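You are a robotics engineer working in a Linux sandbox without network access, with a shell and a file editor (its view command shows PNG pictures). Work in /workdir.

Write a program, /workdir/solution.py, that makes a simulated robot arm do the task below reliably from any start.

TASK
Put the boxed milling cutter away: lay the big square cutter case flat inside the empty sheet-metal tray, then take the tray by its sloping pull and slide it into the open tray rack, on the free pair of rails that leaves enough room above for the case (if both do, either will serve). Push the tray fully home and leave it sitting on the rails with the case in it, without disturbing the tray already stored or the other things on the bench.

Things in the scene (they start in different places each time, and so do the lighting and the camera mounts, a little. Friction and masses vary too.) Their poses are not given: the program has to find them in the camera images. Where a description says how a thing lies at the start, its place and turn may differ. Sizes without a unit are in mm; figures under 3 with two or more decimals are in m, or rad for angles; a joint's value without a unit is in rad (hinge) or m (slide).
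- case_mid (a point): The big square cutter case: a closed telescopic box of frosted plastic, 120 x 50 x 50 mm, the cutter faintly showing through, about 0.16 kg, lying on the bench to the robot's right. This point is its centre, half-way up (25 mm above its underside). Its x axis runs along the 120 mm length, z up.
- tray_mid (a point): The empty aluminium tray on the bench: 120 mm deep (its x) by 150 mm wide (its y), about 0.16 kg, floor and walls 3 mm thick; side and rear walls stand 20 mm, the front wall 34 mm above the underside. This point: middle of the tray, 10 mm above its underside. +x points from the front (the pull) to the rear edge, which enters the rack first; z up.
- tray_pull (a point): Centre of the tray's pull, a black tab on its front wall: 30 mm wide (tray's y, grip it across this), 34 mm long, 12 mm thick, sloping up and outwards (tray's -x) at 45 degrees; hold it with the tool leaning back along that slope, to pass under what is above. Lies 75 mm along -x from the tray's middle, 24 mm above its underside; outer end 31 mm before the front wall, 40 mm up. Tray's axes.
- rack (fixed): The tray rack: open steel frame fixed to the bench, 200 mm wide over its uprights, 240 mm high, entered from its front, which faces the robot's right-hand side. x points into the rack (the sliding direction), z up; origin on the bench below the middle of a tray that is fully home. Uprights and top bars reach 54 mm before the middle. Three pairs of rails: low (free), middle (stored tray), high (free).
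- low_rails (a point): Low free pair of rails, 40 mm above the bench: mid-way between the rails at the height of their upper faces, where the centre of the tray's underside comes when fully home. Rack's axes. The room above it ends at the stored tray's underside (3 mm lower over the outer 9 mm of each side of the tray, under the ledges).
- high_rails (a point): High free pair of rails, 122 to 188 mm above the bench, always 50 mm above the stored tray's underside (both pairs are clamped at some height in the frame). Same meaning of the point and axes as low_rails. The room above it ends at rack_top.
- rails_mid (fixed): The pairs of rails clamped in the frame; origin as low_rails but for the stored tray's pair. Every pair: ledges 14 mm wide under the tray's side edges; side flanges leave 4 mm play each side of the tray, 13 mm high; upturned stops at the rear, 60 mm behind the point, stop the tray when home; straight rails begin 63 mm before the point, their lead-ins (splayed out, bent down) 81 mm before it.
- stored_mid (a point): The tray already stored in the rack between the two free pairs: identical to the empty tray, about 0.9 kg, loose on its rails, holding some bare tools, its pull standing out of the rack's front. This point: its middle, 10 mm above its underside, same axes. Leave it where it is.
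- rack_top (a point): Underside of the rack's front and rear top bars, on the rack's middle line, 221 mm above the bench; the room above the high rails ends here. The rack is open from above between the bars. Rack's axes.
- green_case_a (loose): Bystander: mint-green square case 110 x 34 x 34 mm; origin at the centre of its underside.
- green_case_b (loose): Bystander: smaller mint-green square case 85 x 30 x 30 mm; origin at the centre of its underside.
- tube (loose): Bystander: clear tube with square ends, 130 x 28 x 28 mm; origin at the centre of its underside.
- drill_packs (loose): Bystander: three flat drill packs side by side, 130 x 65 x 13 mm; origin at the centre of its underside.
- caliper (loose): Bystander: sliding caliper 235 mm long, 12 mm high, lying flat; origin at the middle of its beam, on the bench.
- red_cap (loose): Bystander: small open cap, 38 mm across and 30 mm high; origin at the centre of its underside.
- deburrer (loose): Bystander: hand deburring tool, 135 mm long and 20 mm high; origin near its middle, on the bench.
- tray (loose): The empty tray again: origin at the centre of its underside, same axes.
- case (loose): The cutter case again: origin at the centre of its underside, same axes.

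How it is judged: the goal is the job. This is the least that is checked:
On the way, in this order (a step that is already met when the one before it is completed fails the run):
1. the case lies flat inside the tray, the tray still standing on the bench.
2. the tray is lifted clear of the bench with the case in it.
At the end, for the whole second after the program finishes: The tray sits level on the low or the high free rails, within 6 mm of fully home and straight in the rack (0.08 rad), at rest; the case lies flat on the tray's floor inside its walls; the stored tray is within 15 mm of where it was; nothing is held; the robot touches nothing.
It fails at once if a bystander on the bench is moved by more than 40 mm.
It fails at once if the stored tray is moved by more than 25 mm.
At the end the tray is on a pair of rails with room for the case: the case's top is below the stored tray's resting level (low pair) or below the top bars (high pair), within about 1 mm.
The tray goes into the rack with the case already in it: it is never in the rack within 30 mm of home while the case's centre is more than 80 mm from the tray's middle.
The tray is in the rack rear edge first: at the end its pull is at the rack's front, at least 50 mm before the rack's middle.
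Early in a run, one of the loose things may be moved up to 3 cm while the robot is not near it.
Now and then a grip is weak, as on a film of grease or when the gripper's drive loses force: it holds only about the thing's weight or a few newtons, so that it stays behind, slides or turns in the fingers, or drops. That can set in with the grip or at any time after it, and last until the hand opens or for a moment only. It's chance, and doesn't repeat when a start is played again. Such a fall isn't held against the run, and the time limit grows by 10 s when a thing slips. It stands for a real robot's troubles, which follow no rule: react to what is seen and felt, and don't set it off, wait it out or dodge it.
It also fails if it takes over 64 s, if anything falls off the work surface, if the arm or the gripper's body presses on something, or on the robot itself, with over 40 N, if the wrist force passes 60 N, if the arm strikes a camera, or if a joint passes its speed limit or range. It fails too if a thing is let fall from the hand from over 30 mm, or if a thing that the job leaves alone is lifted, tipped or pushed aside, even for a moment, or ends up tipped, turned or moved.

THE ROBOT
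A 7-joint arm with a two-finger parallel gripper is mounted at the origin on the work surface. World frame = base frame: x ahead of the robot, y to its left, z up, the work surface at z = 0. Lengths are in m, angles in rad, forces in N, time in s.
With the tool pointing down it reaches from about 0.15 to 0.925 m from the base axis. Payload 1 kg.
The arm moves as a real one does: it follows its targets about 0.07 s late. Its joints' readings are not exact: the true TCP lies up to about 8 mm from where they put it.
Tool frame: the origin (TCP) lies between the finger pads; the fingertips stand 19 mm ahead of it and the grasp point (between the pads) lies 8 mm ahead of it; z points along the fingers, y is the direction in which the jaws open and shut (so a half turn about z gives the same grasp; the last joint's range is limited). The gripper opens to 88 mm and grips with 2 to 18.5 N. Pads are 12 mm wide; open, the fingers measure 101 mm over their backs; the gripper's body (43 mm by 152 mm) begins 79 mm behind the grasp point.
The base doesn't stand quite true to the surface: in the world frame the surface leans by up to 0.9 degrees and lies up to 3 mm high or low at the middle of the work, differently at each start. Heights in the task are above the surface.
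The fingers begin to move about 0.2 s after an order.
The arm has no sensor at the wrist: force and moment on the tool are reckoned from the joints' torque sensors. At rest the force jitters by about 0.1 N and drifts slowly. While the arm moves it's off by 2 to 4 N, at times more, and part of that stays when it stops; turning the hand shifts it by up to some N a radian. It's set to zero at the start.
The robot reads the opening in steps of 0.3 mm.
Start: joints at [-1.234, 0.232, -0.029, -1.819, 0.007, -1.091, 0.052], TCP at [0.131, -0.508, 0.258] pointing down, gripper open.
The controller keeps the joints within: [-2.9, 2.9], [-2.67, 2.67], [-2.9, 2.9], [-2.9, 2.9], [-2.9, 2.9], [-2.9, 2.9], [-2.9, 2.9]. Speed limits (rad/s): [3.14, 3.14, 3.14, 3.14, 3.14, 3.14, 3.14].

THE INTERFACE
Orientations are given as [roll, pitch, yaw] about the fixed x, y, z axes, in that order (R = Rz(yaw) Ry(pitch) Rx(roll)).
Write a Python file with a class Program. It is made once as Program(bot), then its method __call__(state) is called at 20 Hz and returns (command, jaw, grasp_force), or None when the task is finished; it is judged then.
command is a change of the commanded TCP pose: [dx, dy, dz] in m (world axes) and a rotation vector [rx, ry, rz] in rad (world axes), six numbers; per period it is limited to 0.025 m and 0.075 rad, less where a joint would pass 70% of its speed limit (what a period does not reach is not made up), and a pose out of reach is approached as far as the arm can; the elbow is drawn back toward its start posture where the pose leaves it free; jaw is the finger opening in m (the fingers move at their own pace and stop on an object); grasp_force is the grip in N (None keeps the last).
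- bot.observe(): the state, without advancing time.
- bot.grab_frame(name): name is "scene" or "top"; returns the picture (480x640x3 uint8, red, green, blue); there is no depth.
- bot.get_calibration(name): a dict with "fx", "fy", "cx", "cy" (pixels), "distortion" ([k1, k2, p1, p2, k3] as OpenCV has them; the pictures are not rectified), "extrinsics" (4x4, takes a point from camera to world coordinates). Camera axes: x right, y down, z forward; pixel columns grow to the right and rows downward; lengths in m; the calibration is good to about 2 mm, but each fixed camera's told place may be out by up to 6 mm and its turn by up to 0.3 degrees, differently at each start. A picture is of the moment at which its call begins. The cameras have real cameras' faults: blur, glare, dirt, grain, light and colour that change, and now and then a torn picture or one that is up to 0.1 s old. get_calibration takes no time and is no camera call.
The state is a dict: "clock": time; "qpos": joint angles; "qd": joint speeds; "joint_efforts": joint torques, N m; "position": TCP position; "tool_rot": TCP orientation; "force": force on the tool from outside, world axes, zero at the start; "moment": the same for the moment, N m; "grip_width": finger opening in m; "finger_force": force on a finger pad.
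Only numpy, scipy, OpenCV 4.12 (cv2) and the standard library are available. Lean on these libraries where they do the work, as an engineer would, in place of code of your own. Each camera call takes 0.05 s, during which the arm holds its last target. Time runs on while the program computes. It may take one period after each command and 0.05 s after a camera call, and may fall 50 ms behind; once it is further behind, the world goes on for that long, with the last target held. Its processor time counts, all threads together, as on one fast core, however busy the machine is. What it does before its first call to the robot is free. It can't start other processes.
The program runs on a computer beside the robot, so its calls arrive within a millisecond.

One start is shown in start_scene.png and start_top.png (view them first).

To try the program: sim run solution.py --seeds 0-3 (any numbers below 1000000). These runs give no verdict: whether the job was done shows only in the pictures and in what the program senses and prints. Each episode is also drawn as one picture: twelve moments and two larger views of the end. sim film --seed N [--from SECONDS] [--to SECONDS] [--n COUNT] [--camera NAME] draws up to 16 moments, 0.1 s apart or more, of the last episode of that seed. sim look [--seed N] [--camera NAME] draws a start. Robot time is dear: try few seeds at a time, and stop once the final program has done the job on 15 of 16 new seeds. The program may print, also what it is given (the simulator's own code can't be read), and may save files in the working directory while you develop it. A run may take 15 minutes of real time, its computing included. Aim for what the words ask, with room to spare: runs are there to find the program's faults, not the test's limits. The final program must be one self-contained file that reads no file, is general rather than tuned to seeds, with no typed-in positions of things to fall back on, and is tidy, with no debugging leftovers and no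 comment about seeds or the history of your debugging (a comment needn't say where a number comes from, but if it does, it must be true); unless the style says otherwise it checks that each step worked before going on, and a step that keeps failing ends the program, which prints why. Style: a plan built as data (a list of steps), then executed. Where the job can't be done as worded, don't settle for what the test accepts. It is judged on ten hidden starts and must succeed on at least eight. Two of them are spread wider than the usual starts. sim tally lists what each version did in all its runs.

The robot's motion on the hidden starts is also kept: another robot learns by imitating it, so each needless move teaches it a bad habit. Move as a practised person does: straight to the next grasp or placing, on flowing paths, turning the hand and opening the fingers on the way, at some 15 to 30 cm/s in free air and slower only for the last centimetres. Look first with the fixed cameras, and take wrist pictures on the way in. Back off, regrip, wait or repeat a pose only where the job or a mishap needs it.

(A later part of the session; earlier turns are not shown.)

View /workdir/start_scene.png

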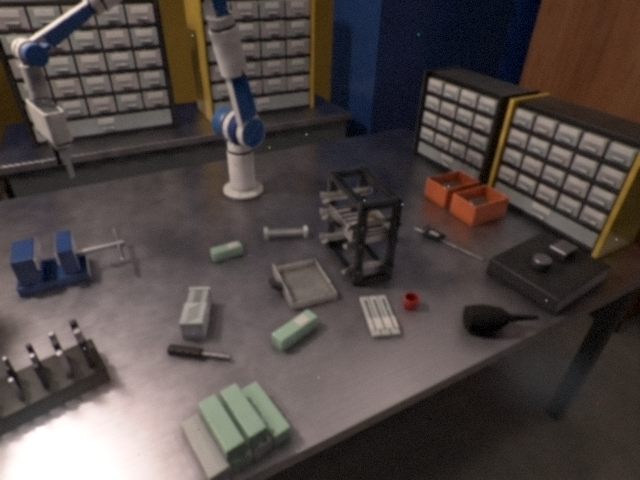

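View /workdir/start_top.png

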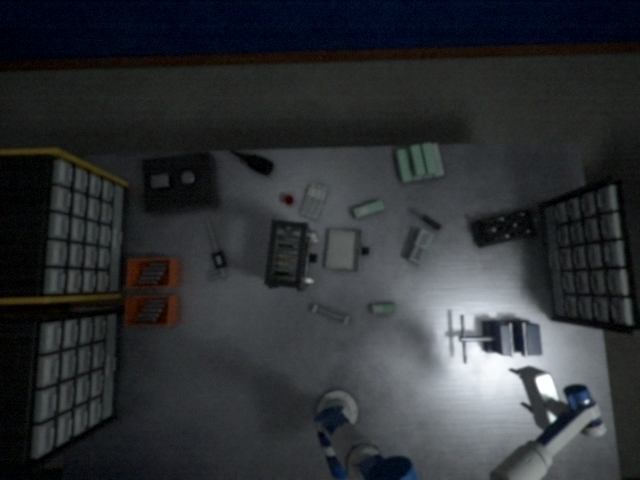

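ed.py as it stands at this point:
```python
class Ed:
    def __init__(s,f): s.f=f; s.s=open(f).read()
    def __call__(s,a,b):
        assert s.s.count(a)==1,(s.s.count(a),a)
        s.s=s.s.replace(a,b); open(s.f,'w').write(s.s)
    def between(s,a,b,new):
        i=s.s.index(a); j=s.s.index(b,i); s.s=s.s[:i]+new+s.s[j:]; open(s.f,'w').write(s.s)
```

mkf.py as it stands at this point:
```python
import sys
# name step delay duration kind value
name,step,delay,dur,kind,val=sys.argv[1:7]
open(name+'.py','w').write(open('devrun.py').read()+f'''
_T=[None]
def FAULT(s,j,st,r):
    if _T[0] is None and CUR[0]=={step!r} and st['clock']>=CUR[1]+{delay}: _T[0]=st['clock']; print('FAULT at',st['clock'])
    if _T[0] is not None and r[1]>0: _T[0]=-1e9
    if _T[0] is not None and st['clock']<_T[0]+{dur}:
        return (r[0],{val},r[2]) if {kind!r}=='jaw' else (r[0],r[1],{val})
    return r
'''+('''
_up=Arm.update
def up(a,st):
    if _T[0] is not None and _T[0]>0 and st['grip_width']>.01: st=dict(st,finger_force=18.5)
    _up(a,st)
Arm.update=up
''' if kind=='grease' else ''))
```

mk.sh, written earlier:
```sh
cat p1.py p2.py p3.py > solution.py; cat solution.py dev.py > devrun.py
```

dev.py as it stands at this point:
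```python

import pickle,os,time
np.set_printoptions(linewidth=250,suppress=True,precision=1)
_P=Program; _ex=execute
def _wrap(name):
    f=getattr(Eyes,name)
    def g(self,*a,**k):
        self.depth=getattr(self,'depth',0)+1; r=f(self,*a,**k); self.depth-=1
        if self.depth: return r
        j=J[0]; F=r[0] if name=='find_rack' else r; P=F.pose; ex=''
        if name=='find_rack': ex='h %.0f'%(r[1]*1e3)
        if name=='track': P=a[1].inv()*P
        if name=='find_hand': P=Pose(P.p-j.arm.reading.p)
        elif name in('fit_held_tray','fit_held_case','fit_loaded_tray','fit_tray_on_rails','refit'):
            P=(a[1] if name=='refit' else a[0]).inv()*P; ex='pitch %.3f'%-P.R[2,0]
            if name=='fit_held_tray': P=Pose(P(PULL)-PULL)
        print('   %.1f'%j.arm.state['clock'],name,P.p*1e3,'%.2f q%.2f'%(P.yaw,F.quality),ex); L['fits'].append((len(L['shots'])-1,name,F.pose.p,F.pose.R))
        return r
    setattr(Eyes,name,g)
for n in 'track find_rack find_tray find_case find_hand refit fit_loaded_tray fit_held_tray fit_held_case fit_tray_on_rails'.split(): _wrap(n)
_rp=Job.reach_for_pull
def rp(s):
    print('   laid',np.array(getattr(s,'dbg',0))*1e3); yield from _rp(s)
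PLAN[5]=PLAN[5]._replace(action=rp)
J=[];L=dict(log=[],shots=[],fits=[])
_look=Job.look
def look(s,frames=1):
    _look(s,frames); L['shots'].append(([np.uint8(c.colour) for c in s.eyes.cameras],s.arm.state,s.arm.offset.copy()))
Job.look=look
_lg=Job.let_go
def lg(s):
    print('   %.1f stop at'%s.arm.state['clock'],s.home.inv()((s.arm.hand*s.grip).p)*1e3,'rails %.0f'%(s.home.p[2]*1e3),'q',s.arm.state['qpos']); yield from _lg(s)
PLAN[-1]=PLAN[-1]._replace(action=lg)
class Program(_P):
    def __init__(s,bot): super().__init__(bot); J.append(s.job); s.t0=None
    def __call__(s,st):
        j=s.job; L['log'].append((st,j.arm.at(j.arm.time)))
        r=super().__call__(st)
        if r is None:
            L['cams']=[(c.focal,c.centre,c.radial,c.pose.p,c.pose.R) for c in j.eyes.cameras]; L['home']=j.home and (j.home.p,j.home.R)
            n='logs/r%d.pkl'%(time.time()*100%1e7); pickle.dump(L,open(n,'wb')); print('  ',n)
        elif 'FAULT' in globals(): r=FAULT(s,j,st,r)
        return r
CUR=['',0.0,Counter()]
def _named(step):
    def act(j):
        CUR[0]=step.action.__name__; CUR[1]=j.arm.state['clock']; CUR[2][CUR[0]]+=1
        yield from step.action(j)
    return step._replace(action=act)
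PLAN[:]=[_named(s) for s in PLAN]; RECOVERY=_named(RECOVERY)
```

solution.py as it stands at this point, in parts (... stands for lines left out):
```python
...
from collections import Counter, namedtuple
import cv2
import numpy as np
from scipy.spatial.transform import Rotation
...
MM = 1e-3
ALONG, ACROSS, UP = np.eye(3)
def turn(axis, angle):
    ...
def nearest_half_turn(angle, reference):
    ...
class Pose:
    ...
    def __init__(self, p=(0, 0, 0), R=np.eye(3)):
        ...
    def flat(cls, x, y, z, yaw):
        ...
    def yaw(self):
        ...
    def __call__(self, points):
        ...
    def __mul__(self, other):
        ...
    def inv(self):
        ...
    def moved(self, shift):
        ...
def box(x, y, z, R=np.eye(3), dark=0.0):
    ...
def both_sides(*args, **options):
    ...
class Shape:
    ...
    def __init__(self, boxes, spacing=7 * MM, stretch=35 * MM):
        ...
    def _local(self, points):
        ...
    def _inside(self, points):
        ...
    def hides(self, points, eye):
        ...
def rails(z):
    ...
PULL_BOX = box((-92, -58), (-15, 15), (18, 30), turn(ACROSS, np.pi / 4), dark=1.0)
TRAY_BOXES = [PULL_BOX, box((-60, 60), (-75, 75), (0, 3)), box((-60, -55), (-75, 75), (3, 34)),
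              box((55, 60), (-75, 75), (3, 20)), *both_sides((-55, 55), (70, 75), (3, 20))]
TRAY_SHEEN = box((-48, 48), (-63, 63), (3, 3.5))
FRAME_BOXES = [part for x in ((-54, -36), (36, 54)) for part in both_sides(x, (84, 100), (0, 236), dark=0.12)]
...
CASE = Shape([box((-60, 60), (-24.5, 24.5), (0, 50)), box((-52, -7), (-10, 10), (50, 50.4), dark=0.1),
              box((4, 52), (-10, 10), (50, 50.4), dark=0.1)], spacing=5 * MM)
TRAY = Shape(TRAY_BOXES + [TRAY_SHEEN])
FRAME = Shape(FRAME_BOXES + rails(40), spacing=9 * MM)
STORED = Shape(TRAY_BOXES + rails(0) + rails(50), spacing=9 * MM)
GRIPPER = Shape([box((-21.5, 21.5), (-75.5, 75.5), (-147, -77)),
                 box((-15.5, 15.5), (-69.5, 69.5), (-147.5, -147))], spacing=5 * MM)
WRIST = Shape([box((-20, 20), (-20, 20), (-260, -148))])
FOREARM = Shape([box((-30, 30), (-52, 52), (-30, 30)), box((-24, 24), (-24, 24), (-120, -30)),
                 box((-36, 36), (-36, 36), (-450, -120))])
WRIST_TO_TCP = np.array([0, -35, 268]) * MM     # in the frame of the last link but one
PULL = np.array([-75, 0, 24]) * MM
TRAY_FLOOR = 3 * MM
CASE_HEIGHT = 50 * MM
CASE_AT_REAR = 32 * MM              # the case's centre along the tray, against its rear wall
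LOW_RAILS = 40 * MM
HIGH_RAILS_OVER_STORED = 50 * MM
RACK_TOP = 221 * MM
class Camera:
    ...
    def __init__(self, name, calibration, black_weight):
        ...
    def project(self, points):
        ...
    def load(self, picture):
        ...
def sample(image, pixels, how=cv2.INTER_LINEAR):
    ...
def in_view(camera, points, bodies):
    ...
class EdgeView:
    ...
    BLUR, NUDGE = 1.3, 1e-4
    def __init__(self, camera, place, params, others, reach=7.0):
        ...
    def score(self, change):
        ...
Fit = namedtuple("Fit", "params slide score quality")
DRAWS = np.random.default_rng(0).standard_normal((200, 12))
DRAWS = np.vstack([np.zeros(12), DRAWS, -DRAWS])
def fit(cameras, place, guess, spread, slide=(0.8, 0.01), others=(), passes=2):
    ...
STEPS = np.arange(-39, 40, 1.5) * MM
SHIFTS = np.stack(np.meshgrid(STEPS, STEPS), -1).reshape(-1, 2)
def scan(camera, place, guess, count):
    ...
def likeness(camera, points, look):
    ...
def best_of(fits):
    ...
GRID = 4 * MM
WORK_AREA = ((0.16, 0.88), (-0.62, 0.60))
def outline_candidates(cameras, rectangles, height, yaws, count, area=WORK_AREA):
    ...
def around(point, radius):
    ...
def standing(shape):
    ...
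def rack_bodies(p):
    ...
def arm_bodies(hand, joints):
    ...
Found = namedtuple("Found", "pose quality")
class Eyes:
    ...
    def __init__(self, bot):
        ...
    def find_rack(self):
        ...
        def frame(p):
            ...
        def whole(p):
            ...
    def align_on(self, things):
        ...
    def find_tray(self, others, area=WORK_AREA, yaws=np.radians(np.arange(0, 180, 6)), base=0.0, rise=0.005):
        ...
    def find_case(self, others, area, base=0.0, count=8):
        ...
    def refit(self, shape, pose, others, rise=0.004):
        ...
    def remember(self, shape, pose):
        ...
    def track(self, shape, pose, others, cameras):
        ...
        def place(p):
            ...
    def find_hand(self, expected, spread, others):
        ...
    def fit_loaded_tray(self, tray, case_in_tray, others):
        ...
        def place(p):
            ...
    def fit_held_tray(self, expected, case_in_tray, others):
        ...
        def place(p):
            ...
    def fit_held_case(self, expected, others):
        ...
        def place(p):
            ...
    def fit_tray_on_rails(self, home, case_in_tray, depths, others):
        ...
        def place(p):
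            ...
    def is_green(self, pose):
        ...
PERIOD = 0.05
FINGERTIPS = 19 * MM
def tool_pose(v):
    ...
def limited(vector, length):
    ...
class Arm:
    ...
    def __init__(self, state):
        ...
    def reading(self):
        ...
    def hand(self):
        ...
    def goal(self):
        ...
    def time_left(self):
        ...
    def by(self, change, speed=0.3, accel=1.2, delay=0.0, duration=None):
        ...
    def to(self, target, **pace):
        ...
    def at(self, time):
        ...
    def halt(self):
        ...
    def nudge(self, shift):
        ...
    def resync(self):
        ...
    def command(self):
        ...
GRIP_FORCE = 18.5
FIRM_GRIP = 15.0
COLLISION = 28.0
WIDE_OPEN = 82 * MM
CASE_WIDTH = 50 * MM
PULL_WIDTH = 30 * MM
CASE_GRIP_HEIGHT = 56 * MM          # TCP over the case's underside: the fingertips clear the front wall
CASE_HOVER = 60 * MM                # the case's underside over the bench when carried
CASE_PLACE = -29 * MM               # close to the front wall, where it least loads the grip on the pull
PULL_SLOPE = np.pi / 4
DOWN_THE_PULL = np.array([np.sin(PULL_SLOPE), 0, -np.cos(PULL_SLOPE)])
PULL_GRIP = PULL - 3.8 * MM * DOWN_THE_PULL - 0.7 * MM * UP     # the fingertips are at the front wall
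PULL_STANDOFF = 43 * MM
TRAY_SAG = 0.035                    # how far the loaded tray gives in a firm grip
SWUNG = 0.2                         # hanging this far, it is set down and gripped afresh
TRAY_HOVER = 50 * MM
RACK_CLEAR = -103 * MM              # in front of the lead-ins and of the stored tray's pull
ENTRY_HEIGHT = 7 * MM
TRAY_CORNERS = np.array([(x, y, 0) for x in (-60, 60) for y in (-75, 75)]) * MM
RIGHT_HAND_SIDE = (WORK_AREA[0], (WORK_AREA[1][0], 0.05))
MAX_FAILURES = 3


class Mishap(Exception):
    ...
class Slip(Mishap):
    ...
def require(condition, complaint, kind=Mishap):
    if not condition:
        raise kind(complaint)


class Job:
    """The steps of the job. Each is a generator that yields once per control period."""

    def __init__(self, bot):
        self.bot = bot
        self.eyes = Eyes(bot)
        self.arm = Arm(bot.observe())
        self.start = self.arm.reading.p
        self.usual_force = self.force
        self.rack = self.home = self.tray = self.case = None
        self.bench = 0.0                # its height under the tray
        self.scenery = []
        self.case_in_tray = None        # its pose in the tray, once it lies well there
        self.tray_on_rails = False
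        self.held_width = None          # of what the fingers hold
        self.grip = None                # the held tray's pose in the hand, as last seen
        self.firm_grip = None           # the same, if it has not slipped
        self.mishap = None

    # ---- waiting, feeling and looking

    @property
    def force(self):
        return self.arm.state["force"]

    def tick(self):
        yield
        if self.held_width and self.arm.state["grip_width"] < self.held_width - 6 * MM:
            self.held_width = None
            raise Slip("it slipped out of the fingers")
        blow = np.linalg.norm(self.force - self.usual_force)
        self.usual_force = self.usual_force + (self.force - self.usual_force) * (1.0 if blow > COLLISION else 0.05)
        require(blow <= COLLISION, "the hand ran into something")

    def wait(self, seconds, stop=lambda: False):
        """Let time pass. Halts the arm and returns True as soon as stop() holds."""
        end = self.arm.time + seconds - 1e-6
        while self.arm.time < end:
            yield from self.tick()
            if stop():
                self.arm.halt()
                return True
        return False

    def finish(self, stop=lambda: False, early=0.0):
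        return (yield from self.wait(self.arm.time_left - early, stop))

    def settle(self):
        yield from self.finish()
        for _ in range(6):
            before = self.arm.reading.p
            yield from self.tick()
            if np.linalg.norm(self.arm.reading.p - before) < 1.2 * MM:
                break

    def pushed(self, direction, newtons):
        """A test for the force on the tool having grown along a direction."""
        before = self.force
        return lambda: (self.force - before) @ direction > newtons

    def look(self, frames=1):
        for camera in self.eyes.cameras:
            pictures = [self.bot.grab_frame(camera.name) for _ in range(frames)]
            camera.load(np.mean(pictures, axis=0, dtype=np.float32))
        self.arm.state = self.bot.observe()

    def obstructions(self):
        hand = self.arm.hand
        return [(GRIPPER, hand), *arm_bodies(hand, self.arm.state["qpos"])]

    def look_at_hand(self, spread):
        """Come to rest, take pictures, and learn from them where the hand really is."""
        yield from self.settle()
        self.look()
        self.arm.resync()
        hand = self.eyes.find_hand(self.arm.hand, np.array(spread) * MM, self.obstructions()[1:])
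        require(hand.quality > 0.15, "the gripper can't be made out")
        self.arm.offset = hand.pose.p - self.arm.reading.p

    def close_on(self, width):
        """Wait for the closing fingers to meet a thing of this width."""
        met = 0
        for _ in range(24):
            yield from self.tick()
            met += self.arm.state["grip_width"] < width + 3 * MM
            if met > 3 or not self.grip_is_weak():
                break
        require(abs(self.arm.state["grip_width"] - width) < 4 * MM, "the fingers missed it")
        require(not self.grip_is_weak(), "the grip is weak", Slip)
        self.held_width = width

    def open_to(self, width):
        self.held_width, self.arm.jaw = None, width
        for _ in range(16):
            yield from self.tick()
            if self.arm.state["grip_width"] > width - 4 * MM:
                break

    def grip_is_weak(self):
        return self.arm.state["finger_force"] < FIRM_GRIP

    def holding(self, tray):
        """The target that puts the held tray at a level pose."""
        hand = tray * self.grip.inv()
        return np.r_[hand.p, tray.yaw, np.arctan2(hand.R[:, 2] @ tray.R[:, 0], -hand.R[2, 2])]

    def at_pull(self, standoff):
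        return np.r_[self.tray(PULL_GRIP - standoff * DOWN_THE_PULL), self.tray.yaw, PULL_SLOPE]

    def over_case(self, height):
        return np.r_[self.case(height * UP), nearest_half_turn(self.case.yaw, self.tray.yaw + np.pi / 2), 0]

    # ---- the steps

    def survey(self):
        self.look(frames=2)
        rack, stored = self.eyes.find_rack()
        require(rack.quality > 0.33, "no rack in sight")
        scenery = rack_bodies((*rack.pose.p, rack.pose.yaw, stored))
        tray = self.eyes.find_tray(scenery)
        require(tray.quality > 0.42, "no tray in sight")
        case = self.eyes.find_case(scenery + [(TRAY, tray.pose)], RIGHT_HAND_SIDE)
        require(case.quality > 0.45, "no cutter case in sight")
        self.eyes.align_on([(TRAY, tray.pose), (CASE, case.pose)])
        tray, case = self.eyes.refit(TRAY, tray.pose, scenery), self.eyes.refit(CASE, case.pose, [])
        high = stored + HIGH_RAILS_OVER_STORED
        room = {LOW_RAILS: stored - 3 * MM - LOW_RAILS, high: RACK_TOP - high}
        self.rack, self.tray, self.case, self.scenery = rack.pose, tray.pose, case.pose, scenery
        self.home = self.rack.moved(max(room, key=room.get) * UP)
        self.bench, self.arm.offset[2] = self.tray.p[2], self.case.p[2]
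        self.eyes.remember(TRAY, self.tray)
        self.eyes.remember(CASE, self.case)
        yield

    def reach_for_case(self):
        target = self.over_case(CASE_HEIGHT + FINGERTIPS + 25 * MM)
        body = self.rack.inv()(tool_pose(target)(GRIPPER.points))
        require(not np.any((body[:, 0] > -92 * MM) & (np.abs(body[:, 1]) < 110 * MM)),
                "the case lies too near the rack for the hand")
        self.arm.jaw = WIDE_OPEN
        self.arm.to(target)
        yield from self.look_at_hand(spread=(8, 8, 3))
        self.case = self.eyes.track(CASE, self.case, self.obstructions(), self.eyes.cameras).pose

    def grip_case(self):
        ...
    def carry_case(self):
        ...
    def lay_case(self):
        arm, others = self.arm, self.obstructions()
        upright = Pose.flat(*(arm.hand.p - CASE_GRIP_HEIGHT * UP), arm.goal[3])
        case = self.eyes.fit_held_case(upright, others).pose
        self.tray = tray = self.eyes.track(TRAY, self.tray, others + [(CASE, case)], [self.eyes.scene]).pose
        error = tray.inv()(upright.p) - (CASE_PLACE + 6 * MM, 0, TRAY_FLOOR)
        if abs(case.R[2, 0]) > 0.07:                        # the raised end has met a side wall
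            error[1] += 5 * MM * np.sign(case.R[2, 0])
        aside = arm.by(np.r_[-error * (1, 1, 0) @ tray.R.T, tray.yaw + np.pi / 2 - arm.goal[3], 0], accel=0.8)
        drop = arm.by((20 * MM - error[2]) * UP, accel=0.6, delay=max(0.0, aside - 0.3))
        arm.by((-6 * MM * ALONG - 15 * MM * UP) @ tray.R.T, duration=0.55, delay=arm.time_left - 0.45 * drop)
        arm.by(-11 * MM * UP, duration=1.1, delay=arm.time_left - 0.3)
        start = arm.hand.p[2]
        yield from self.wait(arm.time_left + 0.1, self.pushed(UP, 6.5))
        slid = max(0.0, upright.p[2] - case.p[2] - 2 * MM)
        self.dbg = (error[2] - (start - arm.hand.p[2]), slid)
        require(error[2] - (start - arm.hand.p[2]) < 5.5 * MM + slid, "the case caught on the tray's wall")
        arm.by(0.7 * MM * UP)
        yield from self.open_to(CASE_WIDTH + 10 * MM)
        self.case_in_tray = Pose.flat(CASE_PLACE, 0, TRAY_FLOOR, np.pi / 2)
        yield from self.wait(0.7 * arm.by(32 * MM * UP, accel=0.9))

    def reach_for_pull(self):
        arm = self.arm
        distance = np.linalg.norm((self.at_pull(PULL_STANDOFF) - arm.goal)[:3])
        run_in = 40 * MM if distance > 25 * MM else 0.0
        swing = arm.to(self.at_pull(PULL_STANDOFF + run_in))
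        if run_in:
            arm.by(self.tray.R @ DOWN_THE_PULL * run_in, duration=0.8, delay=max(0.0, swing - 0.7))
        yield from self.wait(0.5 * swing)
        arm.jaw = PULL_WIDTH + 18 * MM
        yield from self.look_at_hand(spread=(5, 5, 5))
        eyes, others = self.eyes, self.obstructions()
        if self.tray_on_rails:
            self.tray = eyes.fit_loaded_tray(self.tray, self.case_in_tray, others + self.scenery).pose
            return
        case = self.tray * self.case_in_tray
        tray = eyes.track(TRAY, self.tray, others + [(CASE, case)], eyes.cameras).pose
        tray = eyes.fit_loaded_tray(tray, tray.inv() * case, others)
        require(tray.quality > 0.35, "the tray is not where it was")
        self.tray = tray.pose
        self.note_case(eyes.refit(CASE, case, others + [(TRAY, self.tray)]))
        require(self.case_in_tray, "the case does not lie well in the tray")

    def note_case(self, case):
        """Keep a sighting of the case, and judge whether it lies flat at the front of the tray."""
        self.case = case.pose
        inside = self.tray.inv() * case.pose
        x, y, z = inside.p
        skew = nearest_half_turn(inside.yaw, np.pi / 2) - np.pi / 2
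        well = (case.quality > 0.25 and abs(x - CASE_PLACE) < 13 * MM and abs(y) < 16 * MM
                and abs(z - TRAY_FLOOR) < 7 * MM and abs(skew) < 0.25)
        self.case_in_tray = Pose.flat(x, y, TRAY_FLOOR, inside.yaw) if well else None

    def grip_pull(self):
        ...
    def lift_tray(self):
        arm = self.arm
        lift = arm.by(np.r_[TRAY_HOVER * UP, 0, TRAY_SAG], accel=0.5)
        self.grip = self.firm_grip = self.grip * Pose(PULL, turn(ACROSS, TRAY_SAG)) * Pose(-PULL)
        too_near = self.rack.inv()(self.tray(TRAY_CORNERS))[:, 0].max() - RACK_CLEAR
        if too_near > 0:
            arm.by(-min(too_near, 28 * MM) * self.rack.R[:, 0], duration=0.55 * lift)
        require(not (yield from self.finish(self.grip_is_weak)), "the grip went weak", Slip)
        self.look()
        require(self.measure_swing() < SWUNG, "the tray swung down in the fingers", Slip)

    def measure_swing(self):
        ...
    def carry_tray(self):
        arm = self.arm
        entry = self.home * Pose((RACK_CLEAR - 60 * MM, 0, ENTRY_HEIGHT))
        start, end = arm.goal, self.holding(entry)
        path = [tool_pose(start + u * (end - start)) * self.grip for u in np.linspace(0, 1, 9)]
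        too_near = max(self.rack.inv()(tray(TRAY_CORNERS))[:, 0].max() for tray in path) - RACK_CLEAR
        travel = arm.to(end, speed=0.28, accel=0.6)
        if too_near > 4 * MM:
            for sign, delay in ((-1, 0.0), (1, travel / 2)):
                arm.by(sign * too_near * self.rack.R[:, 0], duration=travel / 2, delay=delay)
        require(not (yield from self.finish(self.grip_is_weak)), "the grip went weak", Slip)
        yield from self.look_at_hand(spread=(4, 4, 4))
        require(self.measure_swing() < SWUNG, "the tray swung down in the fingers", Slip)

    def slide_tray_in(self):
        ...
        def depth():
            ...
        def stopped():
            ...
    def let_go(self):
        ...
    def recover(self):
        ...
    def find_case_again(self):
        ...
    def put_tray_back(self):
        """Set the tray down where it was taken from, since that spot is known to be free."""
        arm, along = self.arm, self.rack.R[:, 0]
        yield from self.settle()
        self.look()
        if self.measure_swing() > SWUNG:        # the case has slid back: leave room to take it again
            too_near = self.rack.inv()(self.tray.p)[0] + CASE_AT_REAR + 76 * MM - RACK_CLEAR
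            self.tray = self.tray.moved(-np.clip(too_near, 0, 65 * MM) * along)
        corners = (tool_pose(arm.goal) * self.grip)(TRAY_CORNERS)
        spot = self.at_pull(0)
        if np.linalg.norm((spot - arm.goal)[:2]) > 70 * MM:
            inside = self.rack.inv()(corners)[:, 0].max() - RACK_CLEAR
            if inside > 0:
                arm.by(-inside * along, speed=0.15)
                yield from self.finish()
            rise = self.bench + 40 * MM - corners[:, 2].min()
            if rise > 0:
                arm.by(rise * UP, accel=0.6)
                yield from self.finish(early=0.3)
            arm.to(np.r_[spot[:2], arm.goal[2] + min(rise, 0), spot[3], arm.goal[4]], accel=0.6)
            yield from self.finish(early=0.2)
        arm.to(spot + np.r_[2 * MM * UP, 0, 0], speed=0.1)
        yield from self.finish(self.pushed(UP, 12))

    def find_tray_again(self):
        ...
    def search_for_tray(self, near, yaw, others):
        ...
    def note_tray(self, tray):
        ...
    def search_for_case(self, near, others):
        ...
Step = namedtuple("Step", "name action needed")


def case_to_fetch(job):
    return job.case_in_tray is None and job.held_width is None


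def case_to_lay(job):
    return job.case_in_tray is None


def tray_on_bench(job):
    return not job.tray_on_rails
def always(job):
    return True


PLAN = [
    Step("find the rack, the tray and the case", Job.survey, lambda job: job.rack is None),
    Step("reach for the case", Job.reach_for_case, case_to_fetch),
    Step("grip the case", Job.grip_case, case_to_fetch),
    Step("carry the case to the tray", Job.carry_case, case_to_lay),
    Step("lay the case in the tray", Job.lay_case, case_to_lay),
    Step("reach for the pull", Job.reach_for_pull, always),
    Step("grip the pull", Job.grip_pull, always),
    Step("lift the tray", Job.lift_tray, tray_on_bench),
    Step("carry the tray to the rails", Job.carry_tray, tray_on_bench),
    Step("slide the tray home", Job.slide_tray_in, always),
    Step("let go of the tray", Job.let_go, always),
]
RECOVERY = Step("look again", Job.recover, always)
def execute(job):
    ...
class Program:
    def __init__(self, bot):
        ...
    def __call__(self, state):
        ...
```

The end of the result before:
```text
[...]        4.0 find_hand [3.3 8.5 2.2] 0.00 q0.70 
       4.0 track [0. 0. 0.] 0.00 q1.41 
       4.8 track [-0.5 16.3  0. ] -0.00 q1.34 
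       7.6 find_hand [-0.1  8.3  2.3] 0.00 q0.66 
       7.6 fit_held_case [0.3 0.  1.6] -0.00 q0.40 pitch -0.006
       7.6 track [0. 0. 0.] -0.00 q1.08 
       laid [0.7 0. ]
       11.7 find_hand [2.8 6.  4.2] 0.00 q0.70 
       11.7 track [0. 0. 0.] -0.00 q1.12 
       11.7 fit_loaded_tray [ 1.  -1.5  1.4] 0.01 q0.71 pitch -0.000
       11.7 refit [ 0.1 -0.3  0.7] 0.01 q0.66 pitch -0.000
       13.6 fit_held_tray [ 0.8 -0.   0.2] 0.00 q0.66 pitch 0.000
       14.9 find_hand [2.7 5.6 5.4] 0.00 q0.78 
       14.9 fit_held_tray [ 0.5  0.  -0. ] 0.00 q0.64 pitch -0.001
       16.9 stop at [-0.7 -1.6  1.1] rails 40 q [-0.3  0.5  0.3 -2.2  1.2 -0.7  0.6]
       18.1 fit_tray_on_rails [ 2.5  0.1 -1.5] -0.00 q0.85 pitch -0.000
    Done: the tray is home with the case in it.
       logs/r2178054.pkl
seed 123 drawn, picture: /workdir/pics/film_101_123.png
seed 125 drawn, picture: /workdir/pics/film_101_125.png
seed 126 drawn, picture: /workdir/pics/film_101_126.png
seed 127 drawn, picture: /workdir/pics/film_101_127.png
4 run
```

```bash
cd /workdir && export OMP_NUM_THREADS=1 OPENBLAS_NUM_THREADS=1; python3 - <<'E'
import pickle,glob,numpy as np
np.set_printoptions(linewidth=250,suppress=True,precision=2)
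for f in sorted(glob.glob('logs/r2*.pkl'))[-16:]:
    L=pickle.load(open(f,'rb')); q=np.array([s['qpos'] for s,_ in L['log']]); qd=np.abs([s['qd'] for s,_ in L['log']]); t=[s['clock'] for s,_ in L['log']]
    p=np.array([s['position']-v[:3] for s,v in L['log']]); T=[x for x in L['fits'] if x[1]=='find_tray'][0]
    i,j=np.unravel_index(qd.argmax(),qd.shape)
    print(f[5:13],'yaw %.2f'%np.arctan2(T[3][1,0],T[3][0,0]),q.min(0)[3:],q.max(0)[3:],'qd %.2f j%d t%.1f'%(qd.max(),j+1,t[i]),'err %.0f'%(np.linalg.norm(p,axis=1).max()*1e3))
E
cat > sp.py <<'E'
import pickle,sys,numpy as np,cv2
img=np.full((200*len(sys.argv[1:]),1300,3),255,np.uint8)
for k,f in enumerate(sys.argv[1:]):
    L=pickle.load(open(f,'rb')); t=np.array([s['clock'] for s,_ in L['log']]); p=np.array([s['position'] for s,_ in L['log']]); q=np.array([s['qd'] for s,_ in L['log']]); F=np.linalg.norm([s['force'] for s,_ in L['log']],axis=1)
    v=np.r_[0,np.linalg.norm(np.diff(p,axis=0),axis=1)/np.diff(t)]
    for y,c in((v*500,(255,0,0)),(np.abs(q).max(1)*80,(0,160,0)),(F*6,(0,0,255))): cv2.polylines(img,[np.int32(np.c_[t*62,200*k+195-y])],False,c)
    for s in range(21): cv2.line(img,(s*62,200*k+190),(s*62,200*k+199),(0,0,0))
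cv2.imwrite('pics/a.png',img)
E
python3 sp.py logs/r2177994.pkl logs/r2177853.pkl logs/r2178054.pkl
```

View /workdir/pics/a.png

```text
r2116113 yaw 1.16 [-2.09 -0.19 -1.36 -0.61] [-1.54  0.98 -0.61  1.27] qd 0.93 j7 t6.1 err 8
r2121245 yaw 0.72 [-2.26 -0.17 -1.09 -0.28] [-1.66  1.24 -0.59  1.16] qd 1.00 j7 t6.3 err 6
r2123713 yaw 1.54 [-2.27 -0.21 -1.32 -0.71] [-1.64  1.45 -0.66  1.01] qd 0.78 j7 t6.7 err 5
r2126842 yaw 0.79 [-2.2  -0.2  -1.09 -0.75] [-1.81  1.01 -0.55  1.03] qd 1.28 j7 t6.3 err 6
r2133112 yaw 1.16 [-2.08 -0.19 -1.22 -0.61] [-1.65  1.01 -0.65  1.25] qd 0.94 j7 t6.2 err 8
r2137188 yaw 0.72 [-2.24 -0.17 -1.09 -0.28] [-1.66  1.16 -0.58  1.16] qd 1.01 j7 t6.4 err 8
r2141161 yaw 1.51 [-2.26 -0.2  -1.35 -0.41] [-1.44  1.24 -0.65  1.21] qd 0.64 j7 t9.8 err 5
r2141230 yaw 0.55 [-2.3  -0.13 -1.09 -0.39] [-1.52  1.48 -0.57  1.11] qd 1.19 j7 t5.7 err 6
r2144575 yaw 0.92 [-1.98 -0.2  -1.11 -0.28] [-1.56  1.03 -0.61  1.06] qd 1.27 j7 t6.5 err 9
r2145600 yaw 1.09 [-2.13 -0.17 -1.2  -0.06] [-1.62  1.11 -0.61  0.91] qd 0.72 j5 t22.5 err 7
r2158116 yaw 0.92 [-1.89 -0.2  -1.14 -0.28] [-1.53  0.96 -0.7   0.98] qd 1.27 j7 t6.5 err 7
r2161275 yaw 1.09 [-2.11 -0.18 -1.18 -0.06] [-1.66  0.91 -0.61  0.91] qd 0.74 j5 t54.2 err 8
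r2177853 yaw 0.99 [-2.08 -0.16 -1.09 -0.62] [-1.82  1.13 -0.65  0.98] qd 1.74 j7 t6.1 err 21
r2177883 yaw 0.92 [-1.97 -0.2  -1.12 -0.28] [-1.56  1.04 -0.61  1.05] qd 1.27 j7 t6.7 err 20
r2177994 yaw 0.75 [-2.28 -0.13 -1.09 -0.66] [-1.82  1.47 -0.59  0.96] qd 1.68 j7 t5.9 err 21
r2178054 yaw 1.29 [-2.22 -0.2  -1.1  -0.75] [-1.63  1.18 -0.6   0.72] qd 0.81 j7 t6.7 err 20
```

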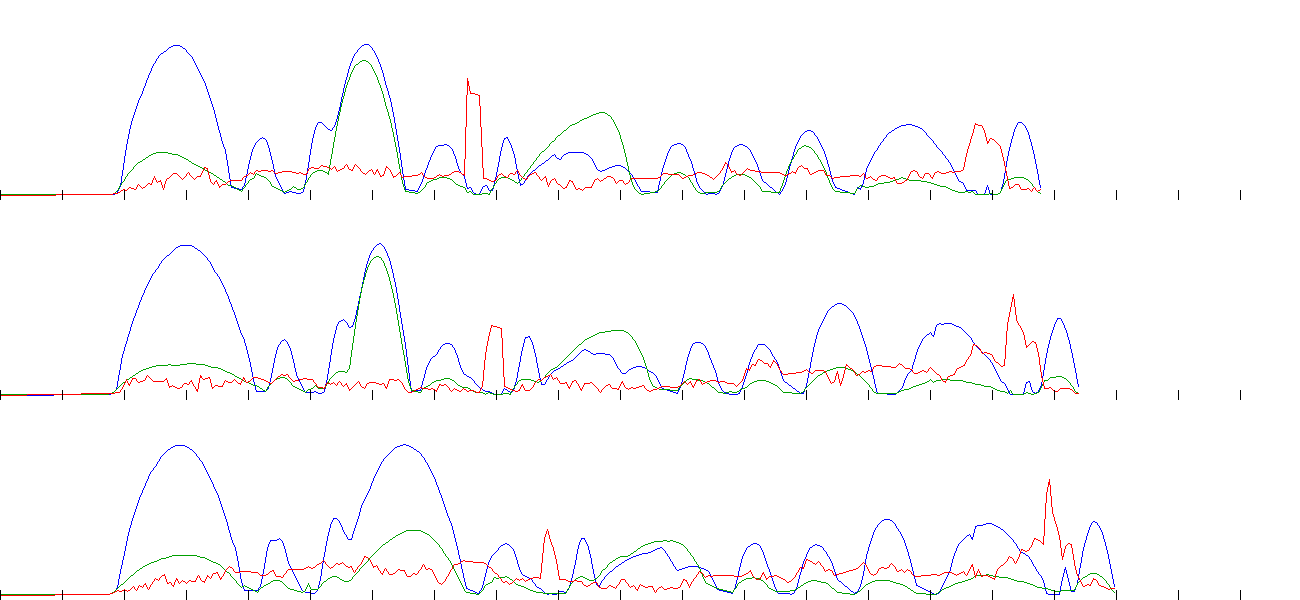

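```bash
cd /workdir && export OMP_NUM_THREADS=1 OPENBLAS_NUM_THREADS=1; python3 - <<'E'
import pickle,glob,numpy as np
for f in sorted(glob.glob('logs/r*.pkl')):
    L=pickle.load(open(f,'rb')); F=L['fits']; t=np.array([s['clock'] for s,_ in L['log']]); ff=np.array([s['finger_force'] for s,_ in L['log']])
    ks=[x[0] for x in F if x[1]=='fit_held_tray']; hs=[x[0] for x in F if x[1]=='find_hand']
    for a,b in zip(ks,ks[1:]):
        if b==a+1 and b in hs:
            t0,t1=(L['shots'][k][1]['clock'] for k in (a,b)); base=ff[t<t0][-1]; s=ff[(t>=t0)&(t<=t1)]; g=ff[(t>t0-1.0)&(t<t0)]
            print(f[5:13],'base %.2f lift %.2f carry %+.2f %+.2f'%(base,g.max()-g[0],s.min()-base,s.max()-base))
E
```

```text
r1984870 base 19.40 lift 19.32 carry +0.00 +0.06
r1984928 base 19.15 lift 19.00 carry -0.01 +0.02
r1985015 base 18.87 lift 18.70 carry -0.00 +0.01
r1985034 base 18.89 lift 18.61 carry -0.01 +0.01
r1992381 base 18.49 lift 17.42 carry -0.00 +0.00
r1994827 base 18.85 lift 18.82 carry +0.00 +0.01
r1995240 base 18.53 lift 18.46 carry -0.00 +0.00
r1995958 base 18.61 lift 18.27 carry -0.00 +0.01
r1997070 base 18.57 lift 18.46 carry -0.00 +0.00
r2036798 base 18.54 lift 18.46 carry -0.00 +0.01
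r2036882 base 18.57 lift 18.46 carry -0.00 +0.00
r2036925 base 18.71 lift 18.40 carry -0.00 +0.02
r2036971 base 18.64 lift 18.54 carry +0.00 +0.00
r2046223 base 18.77 lift 18.45 carry +0.00 +0.01
r2054061 base 18.54 lift 18.24 carry +0.00 +0.00
r2058475 base 20.02 lift 20.00 carry -18.02 +0.03
r2058475 base 20.11 lift 20.13 carry -0.01 +0.04
r2093746 base 18.49 lift 18.46 carry -0.00 +0.00
r2096719 base 18.69 lift 18.43 carry -0.01 +0.01
r2100587 base 18.58 lift 18.49 carry -0.00 +0.00
r2104787 base 18.57 lift 18.48 carry -0.00 +0.00
r2116113 base 18.66 lift 18.52 carry -0.00 +0.01
r2121245 base 19.05 lift 18.80 carry +0.00 +0.01
r2123713 base 18.49 lift 18.08 carry -0.00 +0.00
r2126842 base 18.52 lift 18.11 carry -0.00 +0.00
r2133112 base 18.50 lift 18.22 carry -0.00 +0.00
r2137188 base 18.72 lift 18.54 carry +0.00 +0.00
r2141161 base 18.66 lift 18.08 carry -0.00 +0.01
r2141230 base 18.84 lift 18.49 carry -0.00 +0.01
r2144575 base 18.49 lift 18.16 carry +0.51 +0.96
r2144575 base 18.52 lift 18.39 carry -0.00 +0.00
r2145600 base 18.81 lift 18.59 carry -0.32 +0.88
r2145600 base 18.60 lift 18.59 carry +0.00 +0.00
r2177853 base 18.69 lift 17.59 carry +0.00 +0.00
r2177883 base 18.50 lift 18.15 carry -0.00 +0.00
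r2177994 base 18.56 lift 18.48 carry +0.00 +0.00
r2178054 base 18.79 lift 18.68 carry +0.00 +0.01
```

```bash
cd /workdir && export OMP_NUM_THREADS=1 OPENBLAS_NUM_THREADS=1; cat > e9.py <<'E'
from ed import Ed
R=Ed('p3.py')
R("""        self.dbg = (error[2] - (start - arm.hand.p[2]), slid)
""","")
R("< 5.5 * MM + slid","< 8 * MM + slid")
R("abs(y) < 16 * MM","abs(y) < 12 * MM")
R("""        self.mishap = None
""","""        self.pad_force = None           # steady as long as the lifted tray does not slip
        self.mishap = None
""")
R('''"the grip went weak", Slip)
        self.look()
''','''"the grip went weak", Slip)
        self.pad_force = arm.state["finger_force"]
        self.look()
''')
R('''        require(not (yield from self.finish(self.grip_is_weak)), "the grip went weak", Slip)
        yield from self.look_at_hand''','''        require(not (yield from self.finish(self.grip_gives)), "the tray is slipping", Slip)
        yield from self.look_at_hand''')
R('''    def holding(self''','''    def grip_gives(self):
        return abs(self.arm.state["finger_force"] - self.pad_force) > 0.35

    def holding(self''')
R.between("    def over_case","    # ---- the steps",'''    def over_case(self, height):
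        return np.r_[self.case(height * UP), nearest_half_turn(self.case.yaw, self.tray.yaw + np.pi / 2), 0]

    def rack_bars_case(self):
        """Whether the gripper's body would meet the rack when over the case."""
        body = self.rack.inv()(tool_pose(self.over_case(0))(GRIPPER.points))
        return np.any((body[:, 0] > RACK_FRONT) & (np.abs(body[:, 1]) < 110 * MM))

    def approach_pull(self):
        arm = self.arm
        distance = np.linalg.norm((self.at_pull(PULL_STANDOFF) - arm.goal)[:3])
        run_in = 40 * MM if distance > 25 * MM else 0.0
        swing = arm.to(self.at_pull(PULL_STANDOFF + run_in))
        if run_in:
            arm.by(self.tray.R @ DOWN_THE_PULL * run_in, duration=0.8, delay=max(0.0, swing - 0.7))
        yield from self.wait(0.5 * swing)
        arm.jaw = PULL_WIDTH + 18 * MM
        yield from self.look_at_hand(spread=(5, 5, 5))

''')
R.between("    def reach_for_case","        yield from self.look_at_hand(spread=(8",'''    def draw_tray_clear(self):
        yield from self.approach_pull()
        yield from self.grip_pull()
        self.arm.by(-self.too_near_for_case() * self.rack.R[:, 0], speed=0.12)
        yield from self.finish()
        yield from self.find_tray_again()

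    def reach_for_case(self):
        require(not self.rack_bars_case(), "the case lies too near the rack for the hand")
        self.arm.jaw = WIDE_OPEN
        self.arm.to(self.over_case(CASE_HEIGHT + FINGERTIPS + 25 * MM))
''')
R.between("    def reach_for_pull(self):","        eyes, others = self.eyes",'''    def reach_for_pull(self):
        yield from self.approach_pull()
''')
R('''    def approach_pull(self):''','''    def too_near_for_case(self):
        """How far the tray must come away from the rack for the hand to reach a case at its rear."""
        return self.rack.inv()(self.tray.p)[0] + CASE_AT_REAR + GRIPPER.half.max() - RACK_CLEAR

    def approach_pull(self):''')
R("""            too_near = self.rack.inv()(self.tray.p)[0] + CASE_AT_REAR + 76 * MM - RACK_CLEAR
            self.tray = self.tray.moved(-np.clip(too_near, 0, 65 * MM) * along)
""","""            self.tray = self.tray.moved(-np.clip(self.too_near_for_case(), 0, 65 * MM) * along)
""")
R("RACK_CLEAR = -103 * MM              # in front of the lead-ins and of the stored tray's pull","RACK_FRONT = -92 * MM               # the end of the stored tray's pull\nRACK_CLEAR = RACK_FRONT - 11 * MM")
R('''def case_to_lay(job):''','''def case_barred_in_tray(job):
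    return case_to_fetch(job) and job.rack_bars_case() and np.linalg.norm(job.case.p - job.tray.p) < 60 * MM


def case_to_lay(job):''')
R('''    Step("reach for the case"''','''    Step("draw the tray clear of the rack", Job.draw_tray_clear, case_barred_in_tray),
    Step("reach for the case"''')
R=Ed('dev.py')
R.between("_rp=Job.reach_for_pull","J=[];","")
E
python3 e9.py; sh mk.sh; python3 -m pyflakes solution.py
python3 mkf.py fa carry_tray 0.9 0.2 jaw 0.04; python3 mkf.py fb carry_case 0.9 0.4 jaw 0.054;  python3 mkf.py fc carry_tray 1.2 0.2 jaw 0.04
(sim run fa.py --seeds 127; sim run fb.py --seeds 111; sim run fc.py --seeds 121 ) 2>&1
```

```text
seed 127: ran (43.05 s, 3.3 s of it while the program computed)
  peaks (forces smoothed over 0.04 s; joint_speed as a share of its limit): {'wrist_N': 15.49, 'joint_speed': 0.25}
  printed:
       0.2 find_rack [459.6 262.7   0. ] 1.46 q0.70 h 136
       0.2 find_tray [505.6   0.4  -0.8] 1.29 q0.81 
       0.2 find_case [ 512.1 -428.7    0.3] 0.20 q0.75 
       0.2 refit [ 0.3  0.4 -0.4] 0.01 q0.82 pitch -0.000
       0.2 refit [ 0.4  0.1 -0.1] -0.00 q0.76 pitch -0.000
       4.1 find_hand [3.5 9.  2.4] 0.00 q0.74 
       4.1 track [0. 0. 0.] 0.00 q1.40 
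       4.8 track [-0.4 16.   0. ] 0.02 q1.33 
       7.7 find_hand [-0.4  7.9  2.4] 0.00 q0.61 
       7.7 fit_held_case [0.  0.  1.7] -0.00 q0.39 pitch -0.000
       7.7 track [0. 0. 0.] -0.00 q1.14 
       11.7 find_hand [2.7 5.9 3.2] 0.00 q0.72 
       11.7 track [0. 0. 0.] -0.00 q1.16 
       11.7 fit_loaded_tray [ 0.1 -1.   1.1] -0.00 q0.72 pitch -0.000
       11.7 refit [-0.1 -0.4  0.6] -0.00 q0.65 pitch -0.000
       13.7 fit_held_tray [ 1.  -0.   0.3] 0.00 q0.67 pitch -0.001
    FAULT at 14.5917
       15.0 find_hand [1.9 5.2 6.6] 0.00 q0.76 
       15.0 fit_held_tray [1.7 0.  0.6] 0.00 q0.64 pitch 0.065
    15.2 s, slide the tray home: it slipped out of the fingers
       16.4 find_tray [443.7 106.4  -1.1] 1.51 q0.68 
       16.4 find_case [427.6  94.1   0.6] -0.05 q0.47 
       18.9 find_hand [0.  5.2 5.2] 0.00 q0.62 
       18.9 track [-16.2 -23.4   0. ] -0.00 q0.46 
    19.9 s, grip the case: the fingers missed it
       21.6 find_tray [449.8 123.6  -1.6] 1.44 q0.76 
       21.6 find_case [453.1 148.1   3.9] -0.09 q0.74 
       24.1 find_hand [2.9 5.4 6.1] 0.00 q0.73 
       27.1 find_tray [443.4  56.7  -0.3] 1.40 q0.78 
       27.1 find_case [447.9  80.2   3.5] -0.14 q0.70 
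       29.5 find_hand [-0.3  6.4  5. ] 0.00 q0.68 
       29.5 track [0. 0. 0.] 0.00 q1.37 
       31.4 find_hand [0.1 6.4 5. ] 0.00 q0.67 
       31.4 fit_held_case [0.2 0.  0.1] -0.00 q0.41 pitch -0.005
       31.4 track [0. 0. 0.] 0.00 q0.73 
       35.6 find_hand [2.2 6.  5.1] 0.00 q0.72 
       35.6 track [0. 0. 0.] 0.00 q0.72 
       35.6 fit_loaded_tray [-0.3 -0.2  0.4] 0.00 q0.67 pitch -0.000
       35.6 refit [-0.5 -2.5  0.3] -0.00 q0.65 pitch -0.000
       37.5 fit_held_tray [ 0.6 -0.   0. ] 0.00 q0.61 pitch -0.008
       38.5 find_hand [2.9 5.9 5.7] 0.00 q0.73 
       38.5 fit_held_tray [ 0.6 -0.   0.2] 0.00 q0.61 pitch -0.003
       40.5 stop at [-0.1 -1.7  0.9] rails 40 q [-0.3  0.5  0.3 -2.2  1.2 -0.7  0.6]
       41.7 fit_tray_on_rails [ 2.5 -0.5 -2.6] 0.00 q0.84 pitch -0.000
    Done: the tray is home with the case in it.
       logs/r2189058.pkl
seed 127 drawn, picture: /workdir/pics/film_102_127.png
1 run
seed 111: ran (25.2 s, 3.25 s of it while the program computed)
  peaks (forces smoothed over 0.04 s; joint_speed as a share of its limit): {'wrist_N': 18.17, 'joint_speed': 0.24}
  printed:
       0.2 find_rack [493.8  80.    0. ] 1.34 q0.80 h 126
       0.2 find_tray [446.7 -89.4   2.9] 1.22 q0.79 
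       0.2 find_case [ 521.7 -261.9    3.3] -0.11 q0.75 
       0.2 refit [-0.5  0.3 -0.6] 0.00 q0.80 pitch -0.000
       0.2 refit [-0.3 -0.6 -0.1] -0.00 q0.77 pitch -0.000
       4.3 find_hand [ 2.6 -1.  -0.4] 0.00 q0.49 
       4.3 track [0. 0. 0.] -0.00 q1.32 
       5.0 track [  1.9 -26.2   0. ] 0.00 q1.23 
    FAULT at 6.125
       6.7 find_hand [ 1.8 -2.1 -0.5] 0.00 q0.47 
       6.7 fit_held_case [ 0.5  0.  -3.2] -0.00 q0.33 pitch -0.011
       6.7 track [0. 0. 0.] 0.00 q0.91 
    6.8 s, lay the case in the tray: it slipped out of the fingers
       8.2 find_tray [467.4 -95.5   1.9] 1.25 q0.71 
       8.2 find_case [ 456.7 -123.3    4.7] -0.31 q0.67 
       10.6 find_hand [ 0.4 -3.7 -3.6] 0.00 q0.59 
       10.6 track [0. 0. 0.] -0.00 q1.28 
       10.6 fit_loaded_tray [-0.2  0.7 -0.3] 0.01 q0.61 pitch -0.000
       10.6 refit [-0.5 -0.9 -0.5] 0.01 q0.77 pitch -0.000
    11.9 s, lift the tray: the grip went weak
       12.1 fit_held_tray [ 1.1 -0.  -0.1] 0.00 q0.65 pitch 0.025
       13.6 find_tray [463.9 -90.    2.1] 1.28 q0.63 
       13.6 find_case [ 453.9 -117.9    4.8] -0.29 q0.84 
       14.3 find_hand [ 0.1 -4.3 -3.4] 0.00 q0.58 
       14.3 track [0. 0. 0.] 0.00 q1.45 
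       14.3 fit_loaded_tray [-0.2  1.4 -0.3] 0.01 q0.63 pitch -0.000
       14.3 refit [ 0.1  0.1 -0.5] 0.00 q0.77 pitch -0.000
    15.6 s, lift the tray: the grip went weak
       15.9 fit_held_tray [ 0.8  0.  -0.1] 0.00 q0.60 pitch 0.008
       17.3 find_tray [462.9 -84.5   2. ] 1.29 q0.64 
       17.3 find_case [ 452.  -112.1    4.6] -0.28 q0.85 
       18.0 find_hand [ 0.3 -3.7 -5.9] 0.00 q0.61 
       18.0 track [0. 0. 0.] -0.00 q1.43 
       18.0 fit_loaded_tray [-0.6  0.7  0.6] 0.01 q0.68 pitch -0.000
       18.0 refit [-0.  -0.2 -0.6] 0.00 q0.76 pitch -0.000
       20.0 fit_held_tray [1.  0.  0.3] 0.00 q0.74 pitch -0.001
       20.6 find_hand [ 0.1 -5.1 -3.2] 0.00 q0.62 
       20.6 fit_held_tray [ 1.1 -0.  -0.1] 0.00 q0.74 pitch 0.003
       22.7 stop at [-4.7 -2.9  2.9] rails 40 q [-0.6  0.5  0.3 -2.1  0.9 -0.9  0.7]
       23.9 fit_tray_on_rails [-2.5  0.5  1.8] -0.00 q0.67 pitch -0.000
    Done: the tray is home with the case in it.
       logs/r2192955.pkl
seed 111 drawn, picture: /workdir/pics/film_103_111.png
1 run
seed 121: ran (36.58 s, 2.98 s of it while the program computed)
  peaks (forces smoothed over 0.04 s; joint_speed as a share of its limit): {'wrist_N': 13.78, 'joint_speed': 0.36}
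  printed:
       0.2 find_rack [555.4 256.5   0. ] 1.09 q0.92 h 104
       0.2 find_tray [594.1 -43.2  -3.5] 1.51 q0.92 
       0.2 find_case [ 582.3 -321.8   -3.6] 0.06 q0.94 
       0.2 refit [-0.9  0.2  0.1] 0.00 q0.91 pitch -0.000
       0.2 refit [-0.5 -0.4  0.1] -0.00 q0.95 pitch -0.000
       4.5 find_hand [-3.8  0.1 -2. ] 0.00 q0.95 
       4.5 track [0. 0. 0.] 0.00 q1.45 
       5.2 track [  1.5 -16.5   0. ] 0.00 q1.42 
       7.3 find_hand [-6.3  0.6 -2. ] 0.00 q0.87 
       7.3 fit_held_case [-0.4 -0.   0.7] 0.00 q0.61 pitch 0.007
       7.3 track [0. 0. 0.] -0.00 q1.25 
       11.4 find_hand [-4.1 -1.4 -3.4] 0.00 q0.89 
       11.4 track [0. 0. 0.] -0.00 q1.21 
       11.4 fit_loaded_tray [ 1.6 -0.4 -0.5] 0.00 q0.89 pitch -0.000
       11.4 refit [-2.6  1.2  1.3] -0.00 q0.78 pitch -0.000
       13.4 fit_held_tray [0.5 0.  0.3] 0.00 q0.84 pitch -0.005
    FAULT at 14.625
    14.9 s, carry the tray to the rails: the tray is slipping
       15.1 fit_held_tray [-1.  -0.  -0.5] 0.00 q0.39 pitch 0.156
    15.3 s, look again: it slipped out of the fingers
       16.5 find_tray [510.1 110.5  -3.2] 0.94 q0.61 
       16.5 find_case [509.   92.8   1.8] -0.71 q0.82 
       17.7 find_hand [-5.7 -3.6 -4.5] 0.00 q0.94 
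       20.6 find_tray [481.4  59.5  -4.3] 0.94 q0.63 
       20.6 find_case [481.4  41.1   1.4] -0.75 q0.83 
       22.9 find_hand [-6.2 -0.7 -1.3] 0.00 q0.91 
       22.9 track [0. 0. 0.] 0.00 q1.43 
       24.7 find_hand [-6.6 -1.5 -1.3] 0.00 q1.02 
       24.7 fit_held_case [0.7 0.  1.5] 0.00 q0.57 pitch -0.015
       24.7 track [0. 0. 0.] -0.00 q1.16 
       28.6 find_hand [-5.6 -4.  -3.9] 0.00 q0.92 
       28.6 track [0. 0. 0.] -0.00 q1.26 
       28.6 fit_loaded_tray [-1.2 -1.   1.3] 0.00 q0.65 pitch -0.000
       28.6 refit [ 0.7 -0.   3.2] -0.00 q0.74 pitch -0.000
       30.5 fit_held_tray [0.3 0.  0.2] 0.00 q0.68 pitch 0.004
       32.0 find_hand [-5.6 -3.  -4.9] 0.00 q0.97 
       32.0 fit_held_tray [ 0.8 -0.   0.4] 0.00 q0.81 pitch 0.008
       34.1 stop at [-0.3 -0.2 -2.5] rails 154 q [-0.1  0.3  0.2 -2.1  1.3 -0.7  1.1]
       35.3 fit_tray_on_rails [-7.7  3.3  0.1] -0.00 q1.09 pitch -0.000
    Done: the tray is home with the case in it.
       logs/r2197289.pkl
seed 121 drawn, picture: /workdir/pics/film_104_121.png
1 run
```

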